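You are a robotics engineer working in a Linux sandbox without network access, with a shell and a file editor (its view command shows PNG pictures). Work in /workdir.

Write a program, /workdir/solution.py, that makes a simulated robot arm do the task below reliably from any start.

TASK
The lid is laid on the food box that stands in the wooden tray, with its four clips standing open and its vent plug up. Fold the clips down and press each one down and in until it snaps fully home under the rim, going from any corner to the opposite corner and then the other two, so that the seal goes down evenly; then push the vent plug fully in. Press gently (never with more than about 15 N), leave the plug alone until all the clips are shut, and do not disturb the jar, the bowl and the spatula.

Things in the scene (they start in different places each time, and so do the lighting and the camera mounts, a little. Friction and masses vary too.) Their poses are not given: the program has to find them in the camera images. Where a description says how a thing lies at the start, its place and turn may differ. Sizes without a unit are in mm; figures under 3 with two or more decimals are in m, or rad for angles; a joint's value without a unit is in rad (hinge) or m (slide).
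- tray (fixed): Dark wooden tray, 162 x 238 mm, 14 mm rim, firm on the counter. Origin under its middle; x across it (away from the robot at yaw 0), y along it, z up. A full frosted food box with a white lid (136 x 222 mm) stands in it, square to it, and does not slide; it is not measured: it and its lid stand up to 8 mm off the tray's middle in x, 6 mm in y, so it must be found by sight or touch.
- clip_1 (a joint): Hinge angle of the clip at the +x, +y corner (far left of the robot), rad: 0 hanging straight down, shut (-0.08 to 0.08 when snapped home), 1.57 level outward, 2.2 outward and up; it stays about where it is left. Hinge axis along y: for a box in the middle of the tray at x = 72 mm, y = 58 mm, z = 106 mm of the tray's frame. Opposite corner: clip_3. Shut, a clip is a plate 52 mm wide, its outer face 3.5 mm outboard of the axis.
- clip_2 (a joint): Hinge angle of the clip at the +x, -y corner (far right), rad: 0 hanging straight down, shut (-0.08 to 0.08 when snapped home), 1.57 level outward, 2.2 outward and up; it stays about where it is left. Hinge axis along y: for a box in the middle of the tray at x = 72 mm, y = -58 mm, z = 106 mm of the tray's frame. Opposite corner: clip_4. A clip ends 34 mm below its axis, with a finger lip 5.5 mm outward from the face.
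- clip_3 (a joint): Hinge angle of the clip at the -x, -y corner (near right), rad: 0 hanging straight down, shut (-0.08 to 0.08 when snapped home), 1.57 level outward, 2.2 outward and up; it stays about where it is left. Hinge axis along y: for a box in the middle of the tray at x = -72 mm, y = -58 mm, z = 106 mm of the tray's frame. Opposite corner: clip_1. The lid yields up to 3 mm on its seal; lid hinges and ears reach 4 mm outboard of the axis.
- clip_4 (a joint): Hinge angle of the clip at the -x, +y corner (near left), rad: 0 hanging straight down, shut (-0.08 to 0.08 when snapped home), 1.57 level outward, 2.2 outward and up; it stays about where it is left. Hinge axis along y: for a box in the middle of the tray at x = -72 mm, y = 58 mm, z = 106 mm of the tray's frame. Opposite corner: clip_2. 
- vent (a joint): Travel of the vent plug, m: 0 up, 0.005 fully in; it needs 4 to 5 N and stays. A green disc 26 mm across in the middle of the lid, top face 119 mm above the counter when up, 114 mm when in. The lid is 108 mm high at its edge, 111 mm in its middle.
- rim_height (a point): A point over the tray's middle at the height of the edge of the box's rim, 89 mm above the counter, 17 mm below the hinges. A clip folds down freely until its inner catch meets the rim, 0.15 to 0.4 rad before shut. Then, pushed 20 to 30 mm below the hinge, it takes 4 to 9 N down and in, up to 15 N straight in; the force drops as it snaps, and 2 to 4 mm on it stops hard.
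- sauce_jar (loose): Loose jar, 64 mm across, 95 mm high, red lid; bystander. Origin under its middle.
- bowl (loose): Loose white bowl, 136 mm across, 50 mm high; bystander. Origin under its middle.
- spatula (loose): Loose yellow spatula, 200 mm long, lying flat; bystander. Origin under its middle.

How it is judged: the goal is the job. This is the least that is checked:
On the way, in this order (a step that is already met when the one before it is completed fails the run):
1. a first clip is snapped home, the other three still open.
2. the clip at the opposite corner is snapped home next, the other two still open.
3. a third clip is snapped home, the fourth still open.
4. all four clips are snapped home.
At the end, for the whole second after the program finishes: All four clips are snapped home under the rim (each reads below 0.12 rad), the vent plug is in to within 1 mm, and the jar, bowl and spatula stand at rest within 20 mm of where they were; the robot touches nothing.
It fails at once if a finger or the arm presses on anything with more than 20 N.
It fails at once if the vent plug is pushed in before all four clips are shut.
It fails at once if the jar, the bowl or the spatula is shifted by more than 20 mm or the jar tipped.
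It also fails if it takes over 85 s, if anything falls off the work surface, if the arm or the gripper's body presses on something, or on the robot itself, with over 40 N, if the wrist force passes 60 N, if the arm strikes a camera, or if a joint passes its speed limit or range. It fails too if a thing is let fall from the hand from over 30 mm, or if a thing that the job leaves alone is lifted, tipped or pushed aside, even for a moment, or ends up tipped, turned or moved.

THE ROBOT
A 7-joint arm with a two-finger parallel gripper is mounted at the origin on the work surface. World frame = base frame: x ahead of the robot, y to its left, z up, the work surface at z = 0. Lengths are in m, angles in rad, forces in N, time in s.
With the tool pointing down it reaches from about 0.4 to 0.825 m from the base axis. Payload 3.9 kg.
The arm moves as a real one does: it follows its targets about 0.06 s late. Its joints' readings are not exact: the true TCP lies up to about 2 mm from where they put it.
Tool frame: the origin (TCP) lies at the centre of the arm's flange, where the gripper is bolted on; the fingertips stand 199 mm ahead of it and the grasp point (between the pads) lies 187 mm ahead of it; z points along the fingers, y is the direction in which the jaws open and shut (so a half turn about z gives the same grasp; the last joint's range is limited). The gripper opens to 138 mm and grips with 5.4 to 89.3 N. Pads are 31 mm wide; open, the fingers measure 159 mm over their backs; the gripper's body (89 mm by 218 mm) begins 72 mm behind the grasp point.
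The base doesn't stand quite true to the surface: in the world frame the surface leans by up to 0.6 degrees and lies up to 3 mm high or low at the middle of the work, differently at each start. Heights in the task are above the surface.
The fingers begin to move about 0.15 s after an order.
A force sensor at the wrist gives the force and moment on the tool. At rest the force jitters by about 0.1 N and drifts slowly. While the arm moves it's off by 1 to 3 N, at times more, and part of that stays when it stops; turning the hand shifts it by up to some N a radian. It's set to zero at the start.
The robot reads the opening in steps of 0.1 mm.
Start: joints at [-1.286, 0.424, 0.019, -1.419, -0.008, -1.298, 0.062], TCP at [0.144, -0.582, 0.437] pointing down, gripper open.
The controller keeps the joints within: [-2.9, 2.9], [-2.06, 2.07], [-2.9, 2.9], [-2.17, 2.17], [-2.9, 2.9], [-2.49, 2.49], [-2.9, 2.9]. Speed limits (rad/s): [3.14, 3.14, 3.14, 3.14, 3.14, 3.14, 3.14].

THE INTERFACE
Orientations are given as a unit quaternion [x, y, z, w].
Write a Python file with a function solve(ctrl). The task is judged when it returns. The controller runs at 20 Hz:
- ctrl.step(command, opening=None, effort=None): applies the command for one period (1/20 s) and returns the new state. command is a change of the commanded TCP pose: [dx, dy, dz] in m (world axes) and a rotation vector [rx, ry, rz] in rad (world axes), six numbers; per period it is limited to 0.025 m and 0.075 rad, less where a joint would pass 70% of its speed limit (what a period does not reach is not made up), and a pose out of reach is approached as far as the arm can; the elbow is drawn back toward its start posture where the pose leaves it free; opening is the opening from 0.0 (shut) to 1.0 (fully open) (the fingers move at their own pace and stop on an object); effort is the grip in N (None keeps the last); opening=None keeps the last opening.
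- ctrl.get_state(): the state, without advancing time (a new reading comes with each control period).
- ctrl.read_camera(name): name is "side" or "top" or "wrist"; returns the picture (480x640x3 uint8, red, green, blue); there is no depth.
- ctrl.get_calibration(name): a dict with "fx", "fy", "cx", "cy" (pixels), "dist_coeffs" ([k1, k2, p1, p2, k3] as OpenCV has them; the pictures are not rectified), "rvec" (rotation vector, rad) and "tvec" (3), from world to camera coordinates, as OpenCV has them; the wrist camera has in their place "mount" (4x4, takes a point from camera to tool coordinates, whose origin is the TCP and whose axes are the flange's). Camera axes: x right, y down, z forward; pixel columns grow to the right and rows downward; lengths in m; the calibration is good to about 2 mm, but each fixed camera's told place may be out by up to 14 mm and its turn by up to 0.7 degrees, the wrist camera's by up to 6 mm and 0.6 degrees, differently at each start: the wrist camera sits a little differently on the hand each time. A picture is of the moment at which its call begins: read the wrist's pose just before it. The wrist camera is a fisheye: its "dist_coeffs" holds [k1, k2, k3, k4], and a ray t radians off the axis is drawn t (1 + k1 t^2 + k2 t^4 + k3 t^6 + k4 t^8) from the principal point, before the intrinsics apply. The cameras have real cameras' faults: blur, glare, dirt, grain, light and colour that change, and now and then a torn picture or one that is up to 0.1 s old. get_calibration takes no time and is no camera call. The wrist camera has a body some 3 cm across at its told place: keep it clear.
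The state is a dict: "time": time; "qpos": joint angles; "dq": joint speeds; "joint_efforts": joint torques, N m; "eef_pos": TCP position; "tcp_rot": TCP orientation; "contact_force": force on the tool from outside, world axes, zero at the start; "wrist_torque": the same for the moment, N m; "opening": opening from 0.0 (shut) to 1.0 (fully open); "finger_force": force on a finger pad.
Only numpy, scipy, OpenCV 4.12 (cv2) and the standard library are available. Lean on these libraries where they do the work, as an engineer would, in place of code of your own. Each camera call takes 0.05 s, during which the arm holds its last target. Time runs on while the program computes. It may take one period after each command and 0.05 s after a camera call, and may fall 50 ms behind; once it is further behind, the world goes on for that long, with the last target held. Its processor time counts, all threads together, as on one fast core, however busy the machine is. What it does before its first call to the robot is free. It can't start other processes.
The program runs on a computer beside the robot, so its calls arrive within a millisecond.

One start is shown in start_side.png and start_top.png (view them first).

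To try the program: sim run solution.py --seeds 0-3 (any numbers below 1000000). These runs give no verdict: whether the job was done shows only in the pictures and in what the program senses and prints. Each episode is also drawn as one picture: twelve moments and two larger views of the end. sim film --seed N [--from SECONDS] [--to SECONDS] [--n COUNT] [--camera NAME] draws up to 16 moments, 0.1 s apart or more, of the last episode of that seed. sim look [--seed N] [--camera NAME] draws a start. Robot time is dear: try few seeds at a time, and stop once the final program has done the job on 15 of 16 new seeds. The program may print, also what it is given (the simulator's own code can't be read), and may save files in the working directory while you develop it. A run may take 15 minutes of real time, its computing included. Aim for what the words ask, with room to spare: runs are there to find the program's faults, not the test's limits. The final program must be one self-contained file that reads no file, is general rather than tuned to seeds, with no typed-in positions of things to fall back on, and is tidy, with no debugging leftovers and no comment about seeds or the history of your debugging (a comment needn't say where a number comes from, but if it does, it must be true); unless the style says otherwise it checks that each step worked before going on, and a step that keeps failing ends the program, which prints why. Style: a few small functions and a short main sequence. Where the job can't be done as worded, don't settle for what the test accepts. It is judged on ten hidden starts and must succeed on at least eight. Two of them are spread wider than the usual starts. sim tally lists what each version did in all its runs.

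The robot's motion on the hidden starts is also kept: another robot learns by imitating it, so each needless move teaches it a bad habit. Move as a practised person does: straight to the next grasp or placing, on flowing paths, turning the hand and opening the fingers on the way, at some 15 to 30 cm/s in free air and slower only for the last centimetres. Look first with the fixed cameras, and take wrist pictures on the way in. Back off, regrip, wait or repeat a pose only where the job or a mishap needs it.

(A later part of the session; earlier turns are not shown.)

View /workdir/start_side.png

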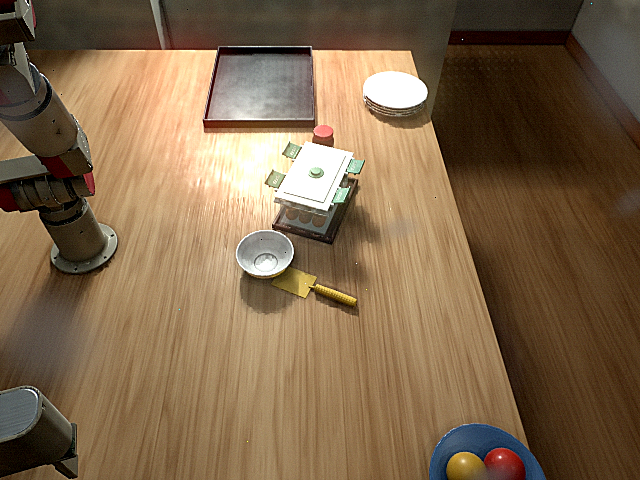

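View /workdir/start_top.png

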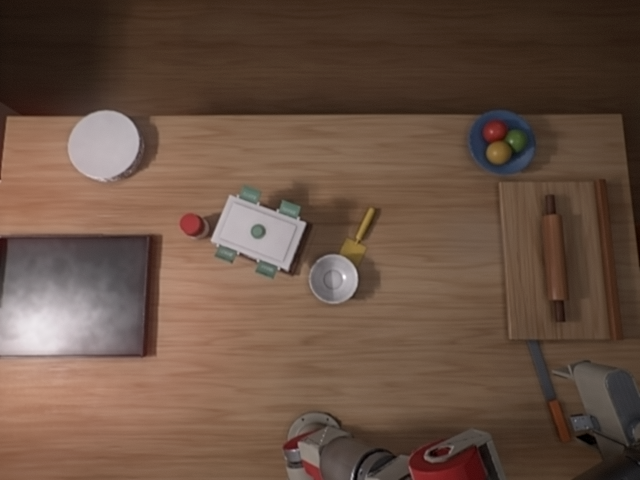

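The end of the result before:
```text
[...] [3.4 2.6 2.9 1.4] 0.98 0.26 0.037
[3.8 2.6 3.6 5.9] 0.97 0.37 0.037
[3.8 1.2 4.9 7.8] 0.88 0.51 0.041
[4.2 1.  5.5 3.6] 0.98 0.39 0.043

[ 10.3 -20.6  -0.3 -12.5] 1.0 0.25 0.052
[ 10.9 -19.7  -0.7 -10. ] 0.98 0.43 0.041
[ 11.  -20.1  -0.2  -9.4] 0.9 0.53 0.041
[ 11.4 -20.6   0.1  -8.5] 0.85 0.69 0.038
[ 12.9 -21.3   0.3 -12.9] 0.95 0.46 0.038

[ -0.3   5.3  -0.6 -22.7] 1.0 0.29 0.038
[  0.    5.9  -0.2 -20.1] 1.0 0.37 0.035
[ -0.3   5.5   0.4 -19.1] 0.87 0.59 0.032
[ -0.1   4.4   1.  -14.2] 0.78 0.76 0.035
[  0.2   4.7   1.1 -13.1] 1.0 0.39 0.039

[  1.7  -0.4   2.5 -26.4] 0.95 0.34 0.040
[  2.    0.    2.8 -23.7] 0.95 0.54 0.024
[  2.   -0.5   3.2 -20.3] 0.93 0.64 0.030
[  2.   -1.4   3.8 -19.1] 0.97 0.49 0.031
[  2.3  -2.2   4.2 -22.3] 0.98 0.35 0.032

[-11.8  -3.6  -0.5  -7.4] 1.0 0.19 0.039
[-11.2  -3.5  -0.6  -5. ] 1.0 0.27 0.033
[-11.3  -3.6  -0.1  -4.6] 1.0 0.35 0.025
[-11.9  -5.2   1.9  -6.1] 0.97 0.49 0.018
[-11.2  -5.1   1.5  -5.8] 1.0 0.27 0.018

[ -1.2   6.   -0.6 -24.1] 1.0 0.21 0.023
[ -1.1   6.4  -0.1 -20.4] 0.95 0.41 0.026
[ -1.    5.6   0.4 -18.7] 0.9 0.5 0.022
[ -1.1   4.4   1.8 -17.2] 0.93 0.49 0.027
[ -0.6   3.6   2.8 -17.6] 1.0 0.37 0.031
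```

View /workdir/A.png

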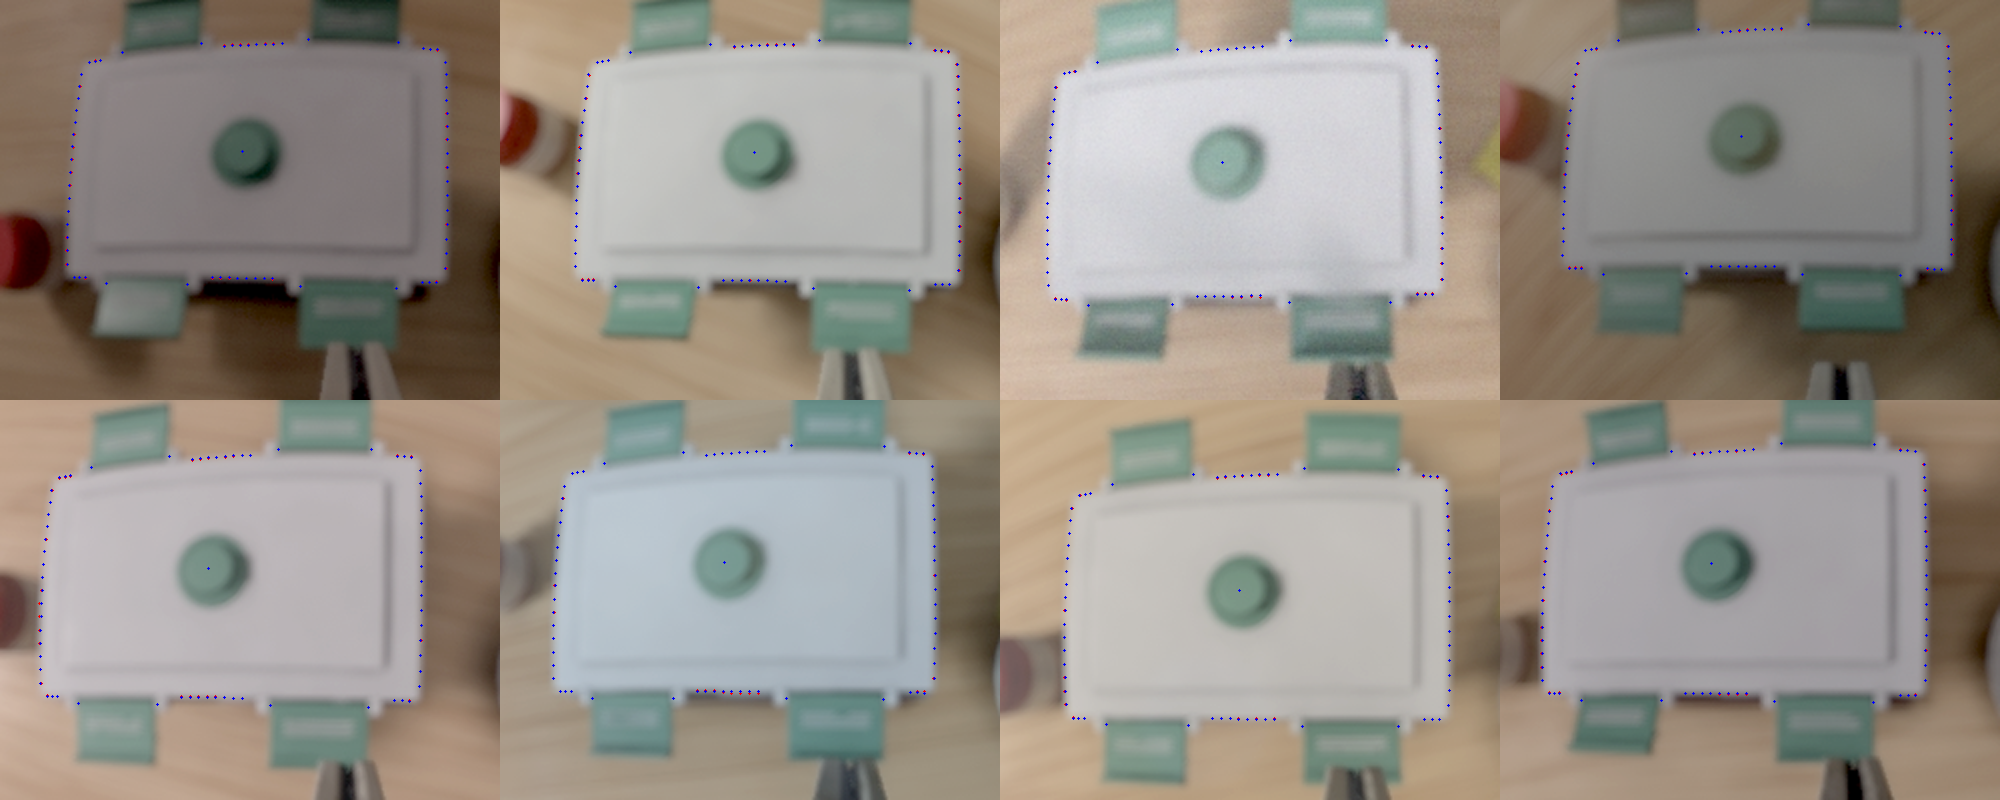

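```bash
cd /workdir; cat > solution.py <<'E'
"""Shut the four clips of a food box, corner by opposite corner, then push its vent plug in.

The top camera finds the box roughly. The wrist camera, re-calibrated on the open fingers, fixes
it to a millimetre or two. The shut fingertips then fold and press each clip under force control.
"""
import cv2
import numpy as np
from scipy.interpolate import PchipInterpolator
from scipy.ndimage import map_coordinates
from scipy.optimize import least_squares
from scipy.spatial.transform import Rotation as R

DT = 0.05
TIP = np.array([0, 0, 0.199])           # fingertips in the tool frame
HALF_PAD, HALF_TIP = 0.0155, 0.010      # half size of the shut tips along tool x and y
SHOULDER = np.array([0, 0, 0.234])
WRIST = np.array([0, 0, -0.144])        # wrist centre in the tool frame
SPAN = (0.440, 0.890)                   # shoulder-to-wrist distances that the elbow allows

# The box frame lies on the counter under the plug: x across the lid, y along it.
LID = (0.068, 0.111, 0.108)
HINGE = np.array([0.072, 0.058, 0.106])
PLUG_UP, PLUG_IN = 0.119, 0.114
FACE = 0.0035                           # a shut clip's face, outboard of its hinge
CLIP_ORDER = [(-1, -1), (1, 1), (1, -1), (-1, 1)]    # signs of x and y

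# Way of the fingertips' inner edge round a hinge: outboard, up, speed.
FOLD = [(0.008, 0.038, 0.15), (0.015, 0.018, 0.10), (0.019, 0.000, 0.08),
        (0.019, -0.012, 0.06), (0.016, -0.021, 0.015)]
FREE_SPEED, ACCELERATION = 0.28, 0.6


class Failure(Exception):
    """A step that could not be done."""


# ---------------------------------------------------------------- seeing

def frame(rot, pos):
    T = np.eye(4)
    T[:3, :3], T[:3, 3] = rot.as_matrix(), pos
    return T


def box_frame(box):
    """box is (x, y, z, yaw)."""
    return frame(R.from_rotvec([0, 0, box[3]]), box[:3])


def intrinsics(cal):
    return np.array([[cal["fx"], 0, cal["cx"]], [0, cal["fy"], cal["cy"]], [0, 0, 1]])


def fisheye(cal, to_camera, points):
    p = points @ to_camera[:3, :3].T + to_camera[:3, 3]
    rays = (p[:, :2] / p[:, 2:])[None]
    return cv2.fisheye.distortPoints(rays, intrinsics(cal), cal["dist_coeffs"])[0]


def green_spots(image, cal):
    """Where the green patches of a fixed camera's picture lie, taken to be at the plug's height."""
    red, green, blue = cv2.split(cv2.GaussianBlur(image, (5, 5), 1).astype(np.float32))
    mask = (green - red > 0.07 * (green + red + 10)) & (green > blue)
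    _, _, stats, centres = cv2.connectedComponentsWithStats(mask.astype(np.uint8))
    centres = centres[stats[:, 4] > 25]
    rays = cv2.undistortPoints(centres[:, None], intrinsics(cal), cal["dist_coeffs"])[:, 0]
    to_world = R.from_rotvec(cal["rvec"]).inv()
    eye, rays = -to_world.apply(cal["tvec"]), to_world.apply(np.c_[rays, np.ones(len(rays))])
    return (eye + rays * (PLUG_UP - eye[2]) / rays[:, 2:])[:, :2]


def find_box(ctrl):
    """Rough box pose from the top camera: a green plug with four green clips round it."""
    spots = green_spots(ctrl.read_camera("top"), ctrl.get_calibration("top"))
    i=np.argmin(np.linalg.norm(spots-np.median(spots[np.abs(spots[:,1])<.35],0),axis=1))
    Q=spots-spots[i];Q=Q[np.linalg.norm(Q,axis=1)<.14]
    w,v=np.linalg.eigh(Q.T@Q); a=v[:,1]*np.sign(v[0,1])
    return np.r_[spots[i],0,np.arctan2(a[1],a[0])]


def outline(segments):
    """Sample (start, end, count, toward the dark side) segments: points, tangents, dark sides."""
    rows = [(p, np.subtract(b, a) / np.linalg.norm(np.subtract(b, a)), dark)
            for a, b, count, dark in segments for p in np.linspace(a, b, count)]
    return [np.array(column, float) for column in zip(*rows)]


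def finger_outline():
    """The open fingers' silhouette as the wrist camera sees it, in the tool frame."""
    x, y, z = 0.0143, 0.070, TIP[2]
    return outline([edge for s in (-1, 1) for edge in (
        ((x, s * 0.073, z), (x, s * 0.075, z), 3, (-1, 0, -1)),
        ((x - 0.005, s * y, z), (0.005 - x, s * y, z), 8, (0, s, -1)),
        ((-x, s * y, z - 0.005), (-x, s * y, z - 0.028), 8, (1, s, 0)),
        ((x, s * 0.079, z - 0.005), (x, s * 0.081, z - 0.05), 8, (-1, -s, 0)))])


def lid_outline():
    """The stretches of the lid's edge that no clip hides, in the box frame."""
    x, y, z = LID
    return outline([edge for s in (-1, 1) for edge in (
        ((0.008 - x, s * y, z), (x - 0.008, s * y, z), 16, (0, s, 0)),
        ((s * x, -0.017, z), (s * x, 0.017, z), 8, (s, 0, 0)),
        ((s * x, 0.098, z), (s * x, 0.106, z), 3, (s, 0, 0)),
        ((s * x, -0.098, z), (s * x, -0.106, z), 3, (s, 0, 0)))])


def nearest_edges(gray, pixels, normals, reach):
    """The steepest fall in brightness along each normal, within reach pixels."""
    steps = np.arange(-reach, reach + 0.1, 0.25)
    lines = pixels[:, None] + steps[:, None] * normals[:, None]
    before, after = (map_coordinates(gray, (lines + d * normals[:, None]).T[::-1], order=1,
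                                     mode="nearest").T for d in (-1, 1))
    fall = before - after
    weight = np.maximum(fall - 0.8 * fall.max(1, keepdims=True), 0) + 1e-9
    weight *= np.abs(steps - steps[fall.argmax(1), None]) < 2.5
    return weight @ steps / weight.sum(1)


def fit_outline(channel, project, model, guess, spread, reaches):
    """Adjust guess until project(guess, model) lies on edges. Also gives the share that does."""
    points, along, dark = model
    gray = cv2.GaussianBlur(channel.astype(np.float32), (7, 7), 1)
    x = np.zeros(len(guess))
    for reach in reaches:
        at = guess + x * spread
        pixels = project(at, points)
        normals = (project(at, points + 1e-3 * along) - pixels) @ [[0, 1], [-1, 0]]
        normals *= np.sum(normals * (project(at, points + 1e-3 * dark) - pixels), 1)[:, None]
        normals /= np.linalg.norm(normals, axis=1)[:, None]
        slope = np.transpose([np.sum((project(at + d, points) - pixels) * normals, 1) * 100
                              for d in np.diag(spread / 100)])
        A = np.r_[slope, 0.7 * np.eye(len(x))]
        b = np.r_[nearest_edges(gray, pixels, normals, reach) + slope @ x, np.zeros(len(x))]
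        fit = least_squares(lambda v: A @ v - b, x, lambda v: A.copy(), loss="soft_l1",
                            f_scale=0.5, ftol=1e-3)
        x = fit.x
    return guess + x * spread, np.mean(np.abs(fit.fun[:len(points)]) < 1)


def find_mount(ctrl):
    """The wrist camera's true place on the hand, from where it sees the open fingers."""
    cal = ctrl.get_calibration("wrist")
    mount = lambda p: cal["mount"] @ frame(R.from_rotvec(p[3:]), p[:3])
    project = lambda p, points: fisheye(cal, np.linalg.inv(mount(p)), points)
    for _ in range(5):
        shift, share = fit_outline(ctrl.read_camera("wrist")[..., 0], project, finger_outline(),
                                   np.zeros(6), np.repeat([0.003, 0.005], 3), (12, 6, 3))
        print('mount',shift*1e3,share)
        if share > 0.8:
            return mount(shift)
    raise Failure("the wrist camera does not make out the fingers")


def refine_box(ctrl, mount, box):
    """Fit the lid's outline in wrist pictures until two of them agree."""
    cal, last = ctrl.get_calibration("wrist"), None
    for _ in range(8):
        state = ctrl.get_state()
        image = ctrl.read_camera("wrist")
        to_camera = np.linalg.inv(frame(R.from_quat(state["tcp_rot"]), state["eef_pos"]) @ mount)
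        project = lambda p, points: fisheye(cal, to_camera @ box_frame(p), points)
        seen, share = fit_outline(image[..., 2], project, lid_outline(), box,
                                  np.array([0.02, 0.02, 0.01, 0.05]), (26, 8, 3))
        print('box',state['time'],seen*1e3,share)
        if share > 0.75:
            if last is not None and np.linalg.norm(seen[:3] - last[:3]) < 0.0015:
                return seen
            last = seen
    raise Failure("the wrist camera does not make out the lid")


# ---------------------------------------------------------------- moving

def hand_rotation(yaw, lean, tilt):
    """Fingers down, jaws along the box; the wrist leant along the box and tilted across it."""
    return R.from_euler("ZXY", [yaw, lean, tilt]) * R.from_rotvec([np.pi, 0, 0])


class Hand:
    """Commands the fingertips by poses (x, y, z, yaw, lean, tilt) in the box frame."""

    def __init__(self, ctrl, box):
        self.ctrl = ctrl
        self.rebase(box)

    def rebase(self, box):
        """Take up a new box pose, and the resting hand's measured pose as the commanded one."""
        self.origin, self.turn = box[:3], R.from_rotvec([0, 0, box[3]])
        self.state = self.ctrl.get_state()
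        angles = self.turn.inv() * R.from_quat(self.state["tcp_rot"]) * R.from_rotvec([np.pi, 0, 0])
        self.pose = np.r_[self.tip(), angles.as_euler("ZXY")]

    def tip(self):
        tip = self.state["eef_pos"] + R.from_quat(self.state["tcp_rot"]).apply(TIP)
        return self.turn.inv().apply(tip - self.origin)

    def force(self):
        return self.turn.inv().apply(self.state["contact_force"])

    def flange(self, pose):
        rot = self.turn * hand_rotation(*pose[3:])
        return self.origin + self.turn.apply(pose[:3]) - rot.apply(TIP), rot

    def slack(self, pose):
        """How far inside the arm's reach a pose lies."""
        pos, rot = self.flange(pose)
        span = np.linalg.norm(pos + rot.apply(WRIST) - SHOULDER)
        return min(span - SPAN[0], SPAN[1] - span)

    def step(self, pose):
        (pos0, rot0), (pos1, rot1) = self.flange(self.pose), self.flange(pose)
        self.state = self.ctrl.step(np.r_[pos1 - pos0, (rot1 * rot0.inv()).as_rotvec()], 0.0)
        self.pose = np.array(pose)
        TRACE.append(np.r_[self.state['time'],self.pose[:3],self.tip(),self.force(),self.state['qpos'][3],MODE[0]])

    def follow(self, way):
        """Flow through a list of (pose, speed)."""
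        for pose in timed_path([(self.pose, way[0][1])] + way):
            self.step(pose)

TRACE=[];MODE=[0]
def timed_path(way):
    """One pose per period along a smooth curve, from rest to the last pose's speed."""
    poses, speeds = (np.array(column) for column in zip(*way))
    lengths = lambda p: np.linalg.norm(np.diff(p, axis=0) * [1, 1, 1, 0.15, 0.3, 0.3], axis=1) + 1e-9
    knots = np.r_[0, np.cumsum(lengths(poses))]
    curve, u = PchipInterpolator(knots, poses), np.linspace(0, knots[-1], 400)
    s = np.r_[0, np.cumsum(lengths(curve(u)))]
    limit = np.r_[0, np.interp(u[1:], knots, speeds ** 2)]
    speed = np.sqrt(np.min(limit + 2 * ACCELERATION * np.abs(s - s[:, None]), axis=1))
    t = np.r_[0, np.cumsum(2 * np.diff(s) / (speed[1:] + speed[:-1]))]
    return curve(np.interp(np.linspace(0, t[-1], int(t[-1] / DT) + 2)[1:], t, u))


def clip_pose(clip, angles, outboard, up):
    """The pose that puts the fingertips' inner edge at a place beside a clip's hinge."""
    side = clip[0]
    edge = HINGE * [*clip, 1] + [side * outboard, 0, up + HALF_TIP * abs(np.sin(angles[1]))]
    return np.r_[edge + hand_rotation(*angles).apply([side * HALF_PAD, 0, 0]), angles]


def clip_angles(hand, clip):
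    """Tilt the hand clear of the hinge; where reach is short, tilt less and lean sideways."""
    options = [(0, lean, clip[0] * tilt) for tilt, size in
               ((0.15, 0), (0.08, 0), (0.08, 0.15), (0.04, 0.2), (0.04, 0.3), (0, 0.33))
               for lean in (size, -size)]
    slack = [min(hand.slack(clip_pose(clip, angles, *spot[:2])) for spot in FOLD[::2])
             for angles in options]
    return options[np.argmax(np.minimum(slack, 0))]


def approach(hand):
    """Swing round the base to a spot over the first clip from which the whole lid is in view."""
    clip = CLIP_ORDER[0]
    start, end = hand.pose, clip_pose(clip, clip_angles(hand, clip), 0.006, 0.060)
    base = hand.turn.inv().apply(-hand.origin)[:2]
    a, b = (complex(*(pose[:2] - base)) for pose in (start, end))
    way = []
    for share in np.linspace(0, 1, 7)[1:]:
        pose, swung = start + share * (end - start), a * (b / a) ** share
        pose[:2] = base + [swung.real, swung.imag]
        way.append((pose, FREE_SPEED))
    hand.follow(way[:-1] + [(end, 0)])


def shut_clip(hand, clip, lead):
    angles = clip_angles(hand, clip); print(clip,angles)
    MODE[0]=0
    hand.follow(lead + [(clip_pose(clip, angles, o, z), v) for o, z, v in FOLD])
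    o,z,_=FOLD[-1]; MODE[0]=1; F=[]
    for k in range(70):
        f=hand.force()-(np.mean(F[2:6],0) if len(F)>5 else hand.force()); F.append(hand.force())
        if np.linalg.norm(f)>12 or o<-.004: break
        o-=.0004
        if f[2]<5: z=max(z-.0002,-.029)
        hand.step(clip_pose(clip,angles,o,z))
    MODE[0]=2
    for k in range(3): hand.step(hand.pose)
    return [(clip_pose(clip, angles, 0.011, -0.015), 0.10), (clip_pose(clip, angles, 0.010, 0.020), 0.2)]


def solve(ctrl):
    try:
        box = find_box(ctrl)
        mount = find_mount(ctrl)
        hand = Hand(ctrl, box)
        approach(hand)
        hand.step(hand.pose);hand.step(hand.pose)
        hand.rebase(refine_box(ctrl, mount, box))
        lead=[]
        for clip in CLIP_ORDER:
            if lead:
                mid=(lead[-1][0]+clip_pose(clip,clip_angles(hand,clip),*FOLD[0][:2]))/2; mid[2]=.162
                lead.append((mid,FREE_SPEED))
            lead=shut_clip(hand, clip, lead)
        MODE[0]=0
        hand.follow(lead+[(np.r_[lead[-1][0][:2]/2,.15,0,0,0],.2),(np.r_[0,0,.135,0,0,0],.06),(np.r_[0,0,.125,0,0,0],.015)])
        MODE[0]=1;F=[]
        for k in range(50):
            f=hand.force()-(np.mean(F[2:6],0) if len(F)>5 else hand.force()); F.append(hand.force())
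            if f[2]>11: break
            hand.step(hand.pose-[0,0,.0004,0,0,0])
        MODE[0]=0
        hand.follow([(np.r_[0,0,.16,0,0,0],.15),(np.r_[0,0,.18,0,0,0],0)])
    except Failure as failure:
        print("Stopped:", failure)
    np.save('d/tr_%d_%d.npy'%(box[0]*1e3,box[1]*1e3),TRACE)
E
cat > plot.py <<'E'
import sys,glob,os,numpy as np,cv2
fs=sorted(glob.glob('d/tr_*'),key=os.path.getmtime)[-int(sys.argv[1]):]
rows=[]
for f in fs:
    T=np.load(f); m=T[:,-1]==1; st=np.where(m[1:]&~m[:-1])[0]+1; en=np.where(m[:-1]&~m[1:])[0]+1; row=[]
    for a,b in list(zip(st,en))[:6]:
        S=T[a-12:b+6]; im=np.full((300,380,3),255,np.uint8); sd=np.sign(S[12,1]) if abs(S[12,1])>.03 else 0
        for v in range(0,20,5): cv2.line(im,(0,260-v*13),(380,260-v*13),(210,210,210))
        cv2.line(im,(12*5,0),(12*5,300),(210,210,210))
        o=(abs(S[:,4])-.0875)*1e3 if sd else (S[:,6]-.109)*1e3; oc=(abs(S[:,1])-.0875)*1e3 if sd else (S[:,3]-.109)*1e3
        for y,c in ((S[:,7]*sd,(0,0,255)),(S[:,9],(255,0,0)),(o,(0,150,0)),(oc,(150,220,150)),((.106-S[:,6])*1e3-15,(0,0,0))):
            cv2.polylines(im,[np.c_[np.arange(len(S))*5,260-y*13].astype(np.int32)],False,c,1,cv2.LINE_AA)
        cv2.putText(im,f[5:-4]+' %.1f'%S[12,0],(70,15),0,.5,(0,0,0)); cv2.rectangle(im,(0,0),(379,299),(0,0,0)); row.append(im)
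    while len(row)<5: row.append(np.full((300,380,3),255,np.uint8))
    rows.append(np.hstack(row[:5])); print(f,'q4',T[:,10].min())
cv2.imwrite('A.png',np.vstack(rows))
E
sim run solution.py --seeds 2-3; python3 plot.py 2
```

View /workdir/A.png

```text
seed 2: ran (26.4 s)
  peaks (forces smoothed over 0.04 s; joint_speed as a share of its limit): {'wrist_N': 14.91, 'joint_speed': 0.32}
  printed:
    mount [-1.09814004 -5.21477064 -1.92878149  0.82239925 -2.7910987  -4.75749819] 1.0
    box 3.2 [ 5.95367922e+02 -6.56766684e+01 -5.53436390e-01 -2.39938203e+02] 1.0
    box 3.25 [ 5.95374362e+02 -6.56885834e+01 -5.38272945e-01 -2.39536965e+02] 1.0
    (-1, -1) (0, 0, -0.15)
    (1, 1) (0, 0, 0.15)
    (1, -1) (0, 0, 0.15)
    (-1, 1) (0, 0, -0.15)
seed 3: ran (26.4 s)
  peaks (forces smoothed over 0.04 s; joint_speed as a share of its limit): {'wrist_N': 15.66, 'joint_speed': 0.33}
  printed:
    mount [-0.33027206 -1.64936755  2.89434677  0.61643103  0.73132074  3.42571393] 1.0
    box 3.4 [ 613.15885316    4.05221765   -0.72234403 -116.16007835] 1.0
    box 3.45 [ 613.15891763    4.04820888   -0.64567808 -116.49438905] 1.0
    (-1, -1) (0, 0, -0.15)
    (1, 1) (0, 0, 0.15)
    (1, -1) (0, 0, 0.15)
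    (-1, 1) (0, 0, -0.15)
seed 2 drawn, picture: /workdir/pics/film_19_2.png
seed 3 drawn, picture: /workdir/pics/film_19_3.png
2 run
d/tr_606_-61.npy q4 -2.0720598830349535
d/tr_613_-1.npy q4 -2.04101929979854
```

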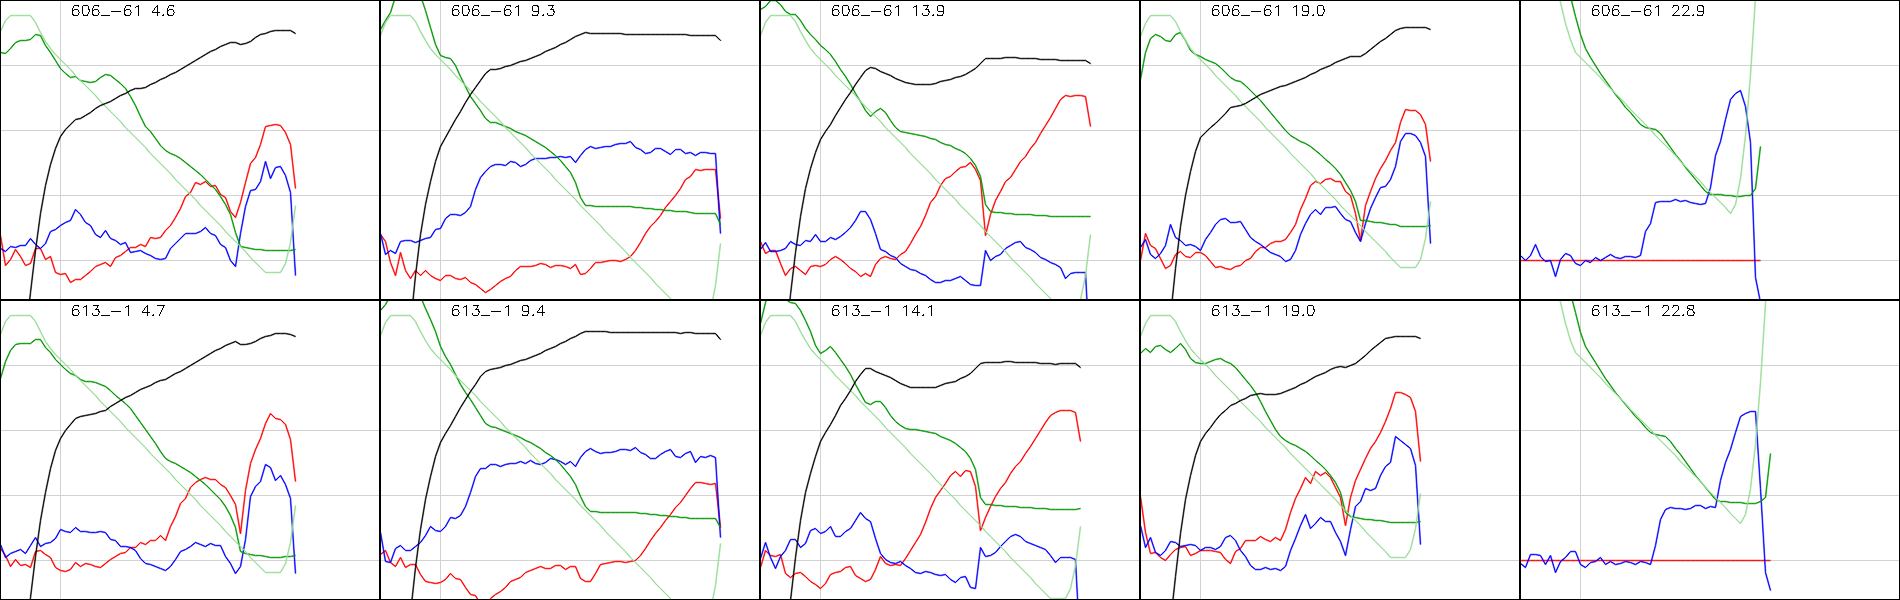

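View /workdir/pics/film_19_2.png

```bash
cd /workdir; python3 -c "
import numpy as np
np.set_printoptions(precision=1,suppress=True,linewidth=190,threshold=100000)
T=np.load('d/tr_606_-61.npy')
for r in T[55:235:2]: print('%.2f'%r[0],r[1:4]*1e3,(r[4:7]-r[1:4])*1e3,r[7:10],r[-1])"; sim film --seed 2 --from 8 --to 12.5 --n 12 --camera wrist
```

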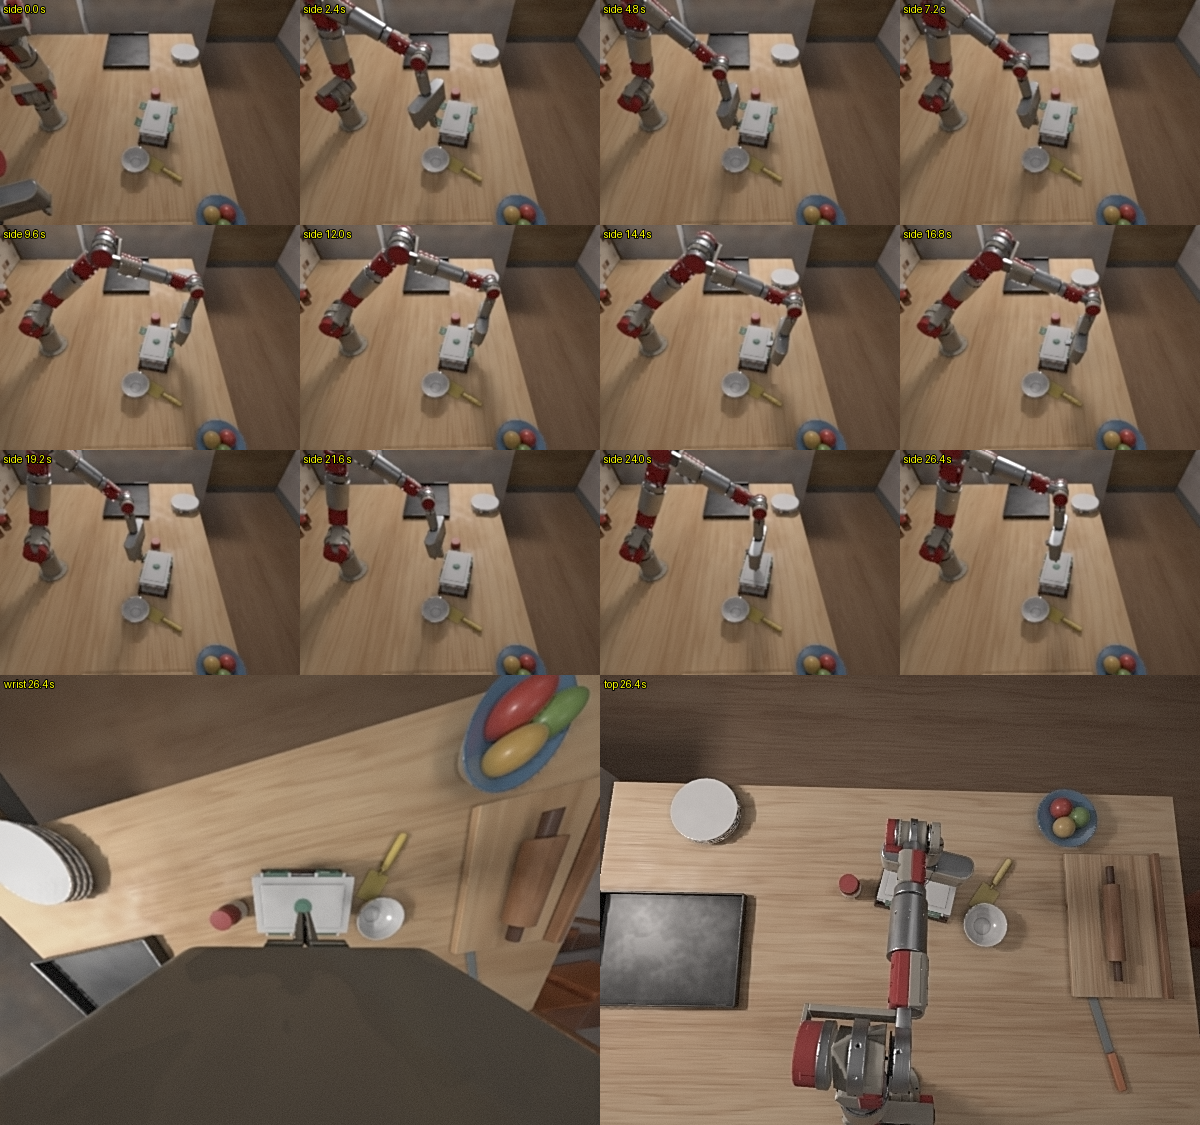

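```text
2.90 [-90.8 -64.6 164.5] [-2.7 -2.3  5.5] [-1.   1.7 -0.3] 0.0
3.00 [-92.7 -59.7 163.9] [-2.7 -3.7  4.9] [-0.1  0.3 -0. ] 0.0
3.10 [-93.3 -58.  163.7] [-2.6 -4.8  4.8] [-0.2  0.3 -0.1] 0.0
3.20 [-93.3 -58.  163.7] [-2.7 -6.2  4.9] [-0.3  0.1  0.1] 0.0
3.40 [-95.1 -45.2 168. ] [-0.   1.2  1.1] [-0.   0.6  0.3] 0.0
3.50 [-95.1 -48.9 164. ] [0.7 3.3 3.6] [-0.5  0.7  0.4] 0.0
3.60 [-95.1 -54.3 155.9] [2.7 4.9 7.2] [0.3 0.4 1.5] 0.0
3.70 [-95.3 -57.9 143.7] [2.5 2.6 9.2] [ 0.1 -0.6  0.9] 0.0
3.80 [-98.7 -58.  130.9] [ 5.1 -3.6  8.5] [0.9 1.  0.3] 0.0
3.90 [-102.5  -58.   120.9] [ 3.2 -8.8  7. ] [-2.1  0.8  2.7] 0.0
4.00 [-105.1  -58.   112.2] [ 1.6 -7.7  5.5] [-1.9  0.   0.9] 0.0
4.10 [-106.3  -58.   104.1] [ 2.6 -4.9  5.1] [-0.1 -0.6  1. ] 0.0
4.20 [-106.3  -58.    96.9] [ 2.  -2.   3.8] [-0.2 -0.4  1.2] 0.0
4.30 [-106.3  -58.    90.7] [1.8 0.7 2.7] [ 0.3 -0.3  1.6] 0.0
4.40 [-105.   -58.    86.3] [0.3 3.5 1.2] [-0.9 -0.7  0.9] 0.0
4.50 [-103.7  -58.    83.5] [0.3 4.7 0.2] [-0.3  0.4  2.2] 0.0
4.60 [-102.9  -58.    82.5] [ 0.7  4.8 -1. ] [1.1 0.3 2.7] 1.0
4.70 [-102.1  -58.    82.1] [ 0.6  4.8 -1.5] [1.8 0.1 3.1] 1.0
4.80 [-101.3  -58.    81.7] [-0.   4.7 -1.6] [1.5 1.2 3.5] 1.0
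4.90 [-100.5  -58.    81.3] [-0.6  3.9 -1.6] [0.9 2.  2.6] 1.0
5.00 [-99.7 -58.   80.9] [-1.8  2.4 -1.7] [0.3 1.7 1.8] 1.0
5.10 [-98.9 -58.   80.5] [-2.8  1.3 -1.7] [0.5 1.7 1.6] 1.0
5.20 [-98.1 -58.   80.1] [-3.   0.4 -1.7] [-0.4  1.3  1.2] 1.0
5.30 [-97.3 -58.   79.7] [-2.8 -0.1 -1.7] [-0.9  0.8  0.6] 1.0
5.40 [-96.5 -58.   79.3] [-2.  -0.4 -1.5] [-1.2  0.5  0.8] 1.0
5.50 [-95.7 -58.   78.9] [-1.7 -0.3 -1.4] [-1.7 -0.1  0.3] 1.0
5.60 [-94.9 -58.   78.5] [-1.4 -0.3 -1.3] [-1.7 -0.2  0. ] 1.0
5.70 [-94.1 -58.   78.1] [-1.6 -0.2 -1.3] [-2.7 -0.4  0.9] 1.0
5.80 [-93.3 -58.   77.7] [-1.9 -0.2 -1.3] [-4.  -0.6  1.6] 1.0
5.90 [-92.5 -58.   77.3] [-2.2 -0.1 -1.4] [-5.2 -0.7  2.1] 1.0
6.00 [-91.7 -58.   76.9] [-2.3 -0.1 -1.5] [-5.8 -0.7  2.2] 1.0
6.10 [-90.9 -58.   76.5] [-2.4 -0.  -1.5] [-5.7 -0.5  2. ] 1.0
6.20 [-90.1 -58.   76.1] [-2.2  0.  -1.5] [-5.  -0.4  1.2] 1.0
6.30 [-89.3 -58.   75.7] [-1.6  0.1 -1.4] [-3.7 -0.7 -0. ] 1.0
6.40 [-88.5 -58.   75.3] [ 0.   0.1 -0.9] [-4.4 -0.3  2.1] 1.0
6.50 [-87.7 -58.   74.9] [-0.7  0.1 -0.7] [-7.4 -0.5  5.4] 1.0
6.60 [-86.9 -58.   74.7] [-1.4  0.1 -1.1] [-8.9 -0.5  6. ] 1.0
6.70 [-86.5 -58.   74.7] [-1.7  0.1 -1.3] [-10.3  -0.5   6.3] 2.0
6.80 [-86.5 -58.   74.7] [-1.7  0.1 -1.3] [-10.4  -0.3   7.2] 2.0
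6.90 [-88.8 -58.   76.5] [ 0.6  0.1 -3.1] [-8.9 -0.6  5.2] 0.0
7.00 [-95.2 -58.   82.1] [ 6.7  0.1 -6.8] [-3.2  0.4 -5.2] 0.0
7.10 [-98.3 -58.   91.2] [ 8.8 -0.1 -5.9] [0.3 0.1 1. ] 0.0
7.20 [-98.1 -58.  104.2] [  0.7   0.4 -10.1] [-2.1 -0.1 -1.2] 0.0
7.30 [-97.5 -58.  120.8] [ -0.8   1.7 -12.4] [0.5 0.2 0.2] 0.0
7.40 [-88.5 -53.2 137. ] [ -7.5  -1.6 -10.5] [-4.  -0.4  0.7] 0.0
7.50 [-72.3 -43.4 146.5] [-8.5 -6.5 -3.9] [-0.5 -0.5  1.8] 0.0
7.60 [-54.2 -32.4 153.1] [-8.9 -8.  -1.9] [-0.2 -0.5  1. ] 0.0
7.70 [-34.8 -20.6 158.1] [-9.4 -7.9 -1. ] [-0.4  0.3  0. ] 0.0
7.80 [-14.2  -8.  161.3] [-10.1  -7.4  -0.1] [-1.  -0.3  1. ] 0.0
7.90 [  7.2   5.2 161.9] [-10.3  -6.7   1.5] [-1.2 -1.3  0.8] 0.0
8.00 [ 26.8  18.4 160.6] [-7.9 -5.4  1.9] [-0.6  0.5  1.1] 0.0
8.10 [ 44.7  30.8 158.3] [-5.8 -4.8  2.2] [0.6 0.2 1.9] 0.0
8.20 [ 61.4  42.  155.2] [-5.2 -3.8  2.4] [ 0.3 -0.   0.5] 0.0
8.30 [ 77.   51.4 150.8] [-4.6 -2.5  2.9] [-0.1  0.9  0.3] 0.0
8.40 [ 91.3  57.5 144.4] [-3.8 -0.1  3.8] [1.1 1.  0.3] 0.0
8.50 [ 99.2  58.  133.4] [0.9 3.6 5.9] [ 3.3  0.4 -0. ] 0.0
8.60 [102.1  58.  122.4] [-0.8  3.   5.5] [-0.3  0.1 -1. ] 0.0
8.70 [104.8  58.  113.3] [0.4 3.  5.6] [2.  0.8 2. ] 0.0
8.80 [106.3  58.  105. ] [0.3 2.5 4.4] [-0.2  0.7  0.7] 0.0
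8.90 [106.3  58.   97.4] [3.7 2.  5.5] [0.6 0.5 1.4] 0.0
9.00 [106.3  58.   91.1] [3.5 1.9 4.9] [-1.4  0.   1.5] 0.0
9.10 [105.1  58.   86.4] [2.8 1.9 2.6] [-1.2  0.   1.5] 0.0
9.20 [103.7  58.   83.5] [1.6 1.9 1.4] [-1.2  0.7  1.7] 0.0
9.30 [102.9  58.   82.5] [ 0.3  1.5 -0.2] [-1.6  1.5  2.4] 1.0
9.40 [102.1  58.   82.1] [ 0.9  0.6 -1.2] [-1.2  1.7  3.5] 1.0
9.50 [101.3  58.   81.7] [ 0.3  0.4 -2.1] [-1.5  1.5  3.4] 1.0
9.60 [100.5  58.   81.3] [-0.4  0.4 -3. ] [-1.7  1.6  4.1] 1.0
9.70 [99.7 58.  80.9] [-0.8  0.4 -3.7] [-2.2  1.7  6.3] 1.0
9.80 [98.9 58.  80.5] [-0.9  0.4 -4.1] [-2.3  1.8  7.2] 1.0
9.90 [98.1 58.  80.1] [-0.2  0.4 -3.8] [-1.7  1.8  7.3] 1.0
10.00 [97.3 58.  79.7] [ 0.3  0.4 -3.7] [-1.2  1.8  7.5] 1.0
10.10 [96.5 58.  79.3] [ 0.7  0.3 -3.5] [-0.5  1.8  7.2] 1.0
10.20 [95.7 58.  78.9] [ 1.1  0.3 -3.4] [-0.5  1.6  7.7] 1.0
10.30 [94.9 58.  78.5] [ 1.5  0.3 -3.3] [-0.3  1.7  7.8] 1.0
10.40 [94.1 58.  78.1] [ 1.7  0.3 -3.3] [-0.5  1.7  7.9] 1.0
10.50 [93.3 58.  77.7] [ 1.8  0.3 -3.2] [-0.4  1.7  8. ] 1.0
10.60 [92.5 58.  77.3] [ 1.7  0.3 -3.2] [-0.6  1.7  7.9] 1.0
10.70 [91.7 58.  76.9] [ 0.6  0.3 -3.2] [-1.1  2.6  8.1] 1.0
10.80 [90.9 58.  76.7] [ 0.7  0.3 -3.1] [-0.7  1.9  8.7] 1.0
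10.90 [90.1 58.  76.7] [ 1.5  0.3 -3.1] [-0.2  1.7  8.7] 1.0
11.00 [89.3 58.  76.7] [ 2.3  0.3 -3.1] [-0.1  1.6  8.7] 1.0
11.10 [88.5 58.  76.7] [ 3.1  0.3 -3.1] [-0.1  1.4  8.9] 1.0
11.20 [87.7 58.  76.7] [ 3.9  0.3 -3.1] [0.3 1.4 9.1] 1.0
11.30 [86.9 58.  76.7] [ 4.6  0.3 -3. ] [1.4 1.4 8.5] 1.0
11.40 [86.1 58.  76.5] [ 5.3  0.3 -2.8] [2.6 1.4 8.2] 1.0
11.50 [85.3 58.  76.3] [ 6.   0.3 -2.6] [3.4 1.4 8.6] 1.0
11.60 [84.5 58.  76.1] [ 6.8  0.3 -2.4] [4.5 1.5 8.1] 1.0
11.70 [83.7 58.  75.9] [ 7.5  0.3 -2.2] [5.5 1.7 8.5] 1.0
11.80 [82.9 58.  75.7] [ 8.2  0.3 -2. ] [6.4 1.7 8.2] 1.0
11.90 [82.9 58.  75.7] [ 8.2  0.3 -2. ] [6.9 1.7 8.3] 2.0
picture: /workdir/pics/part_0_2.png
```

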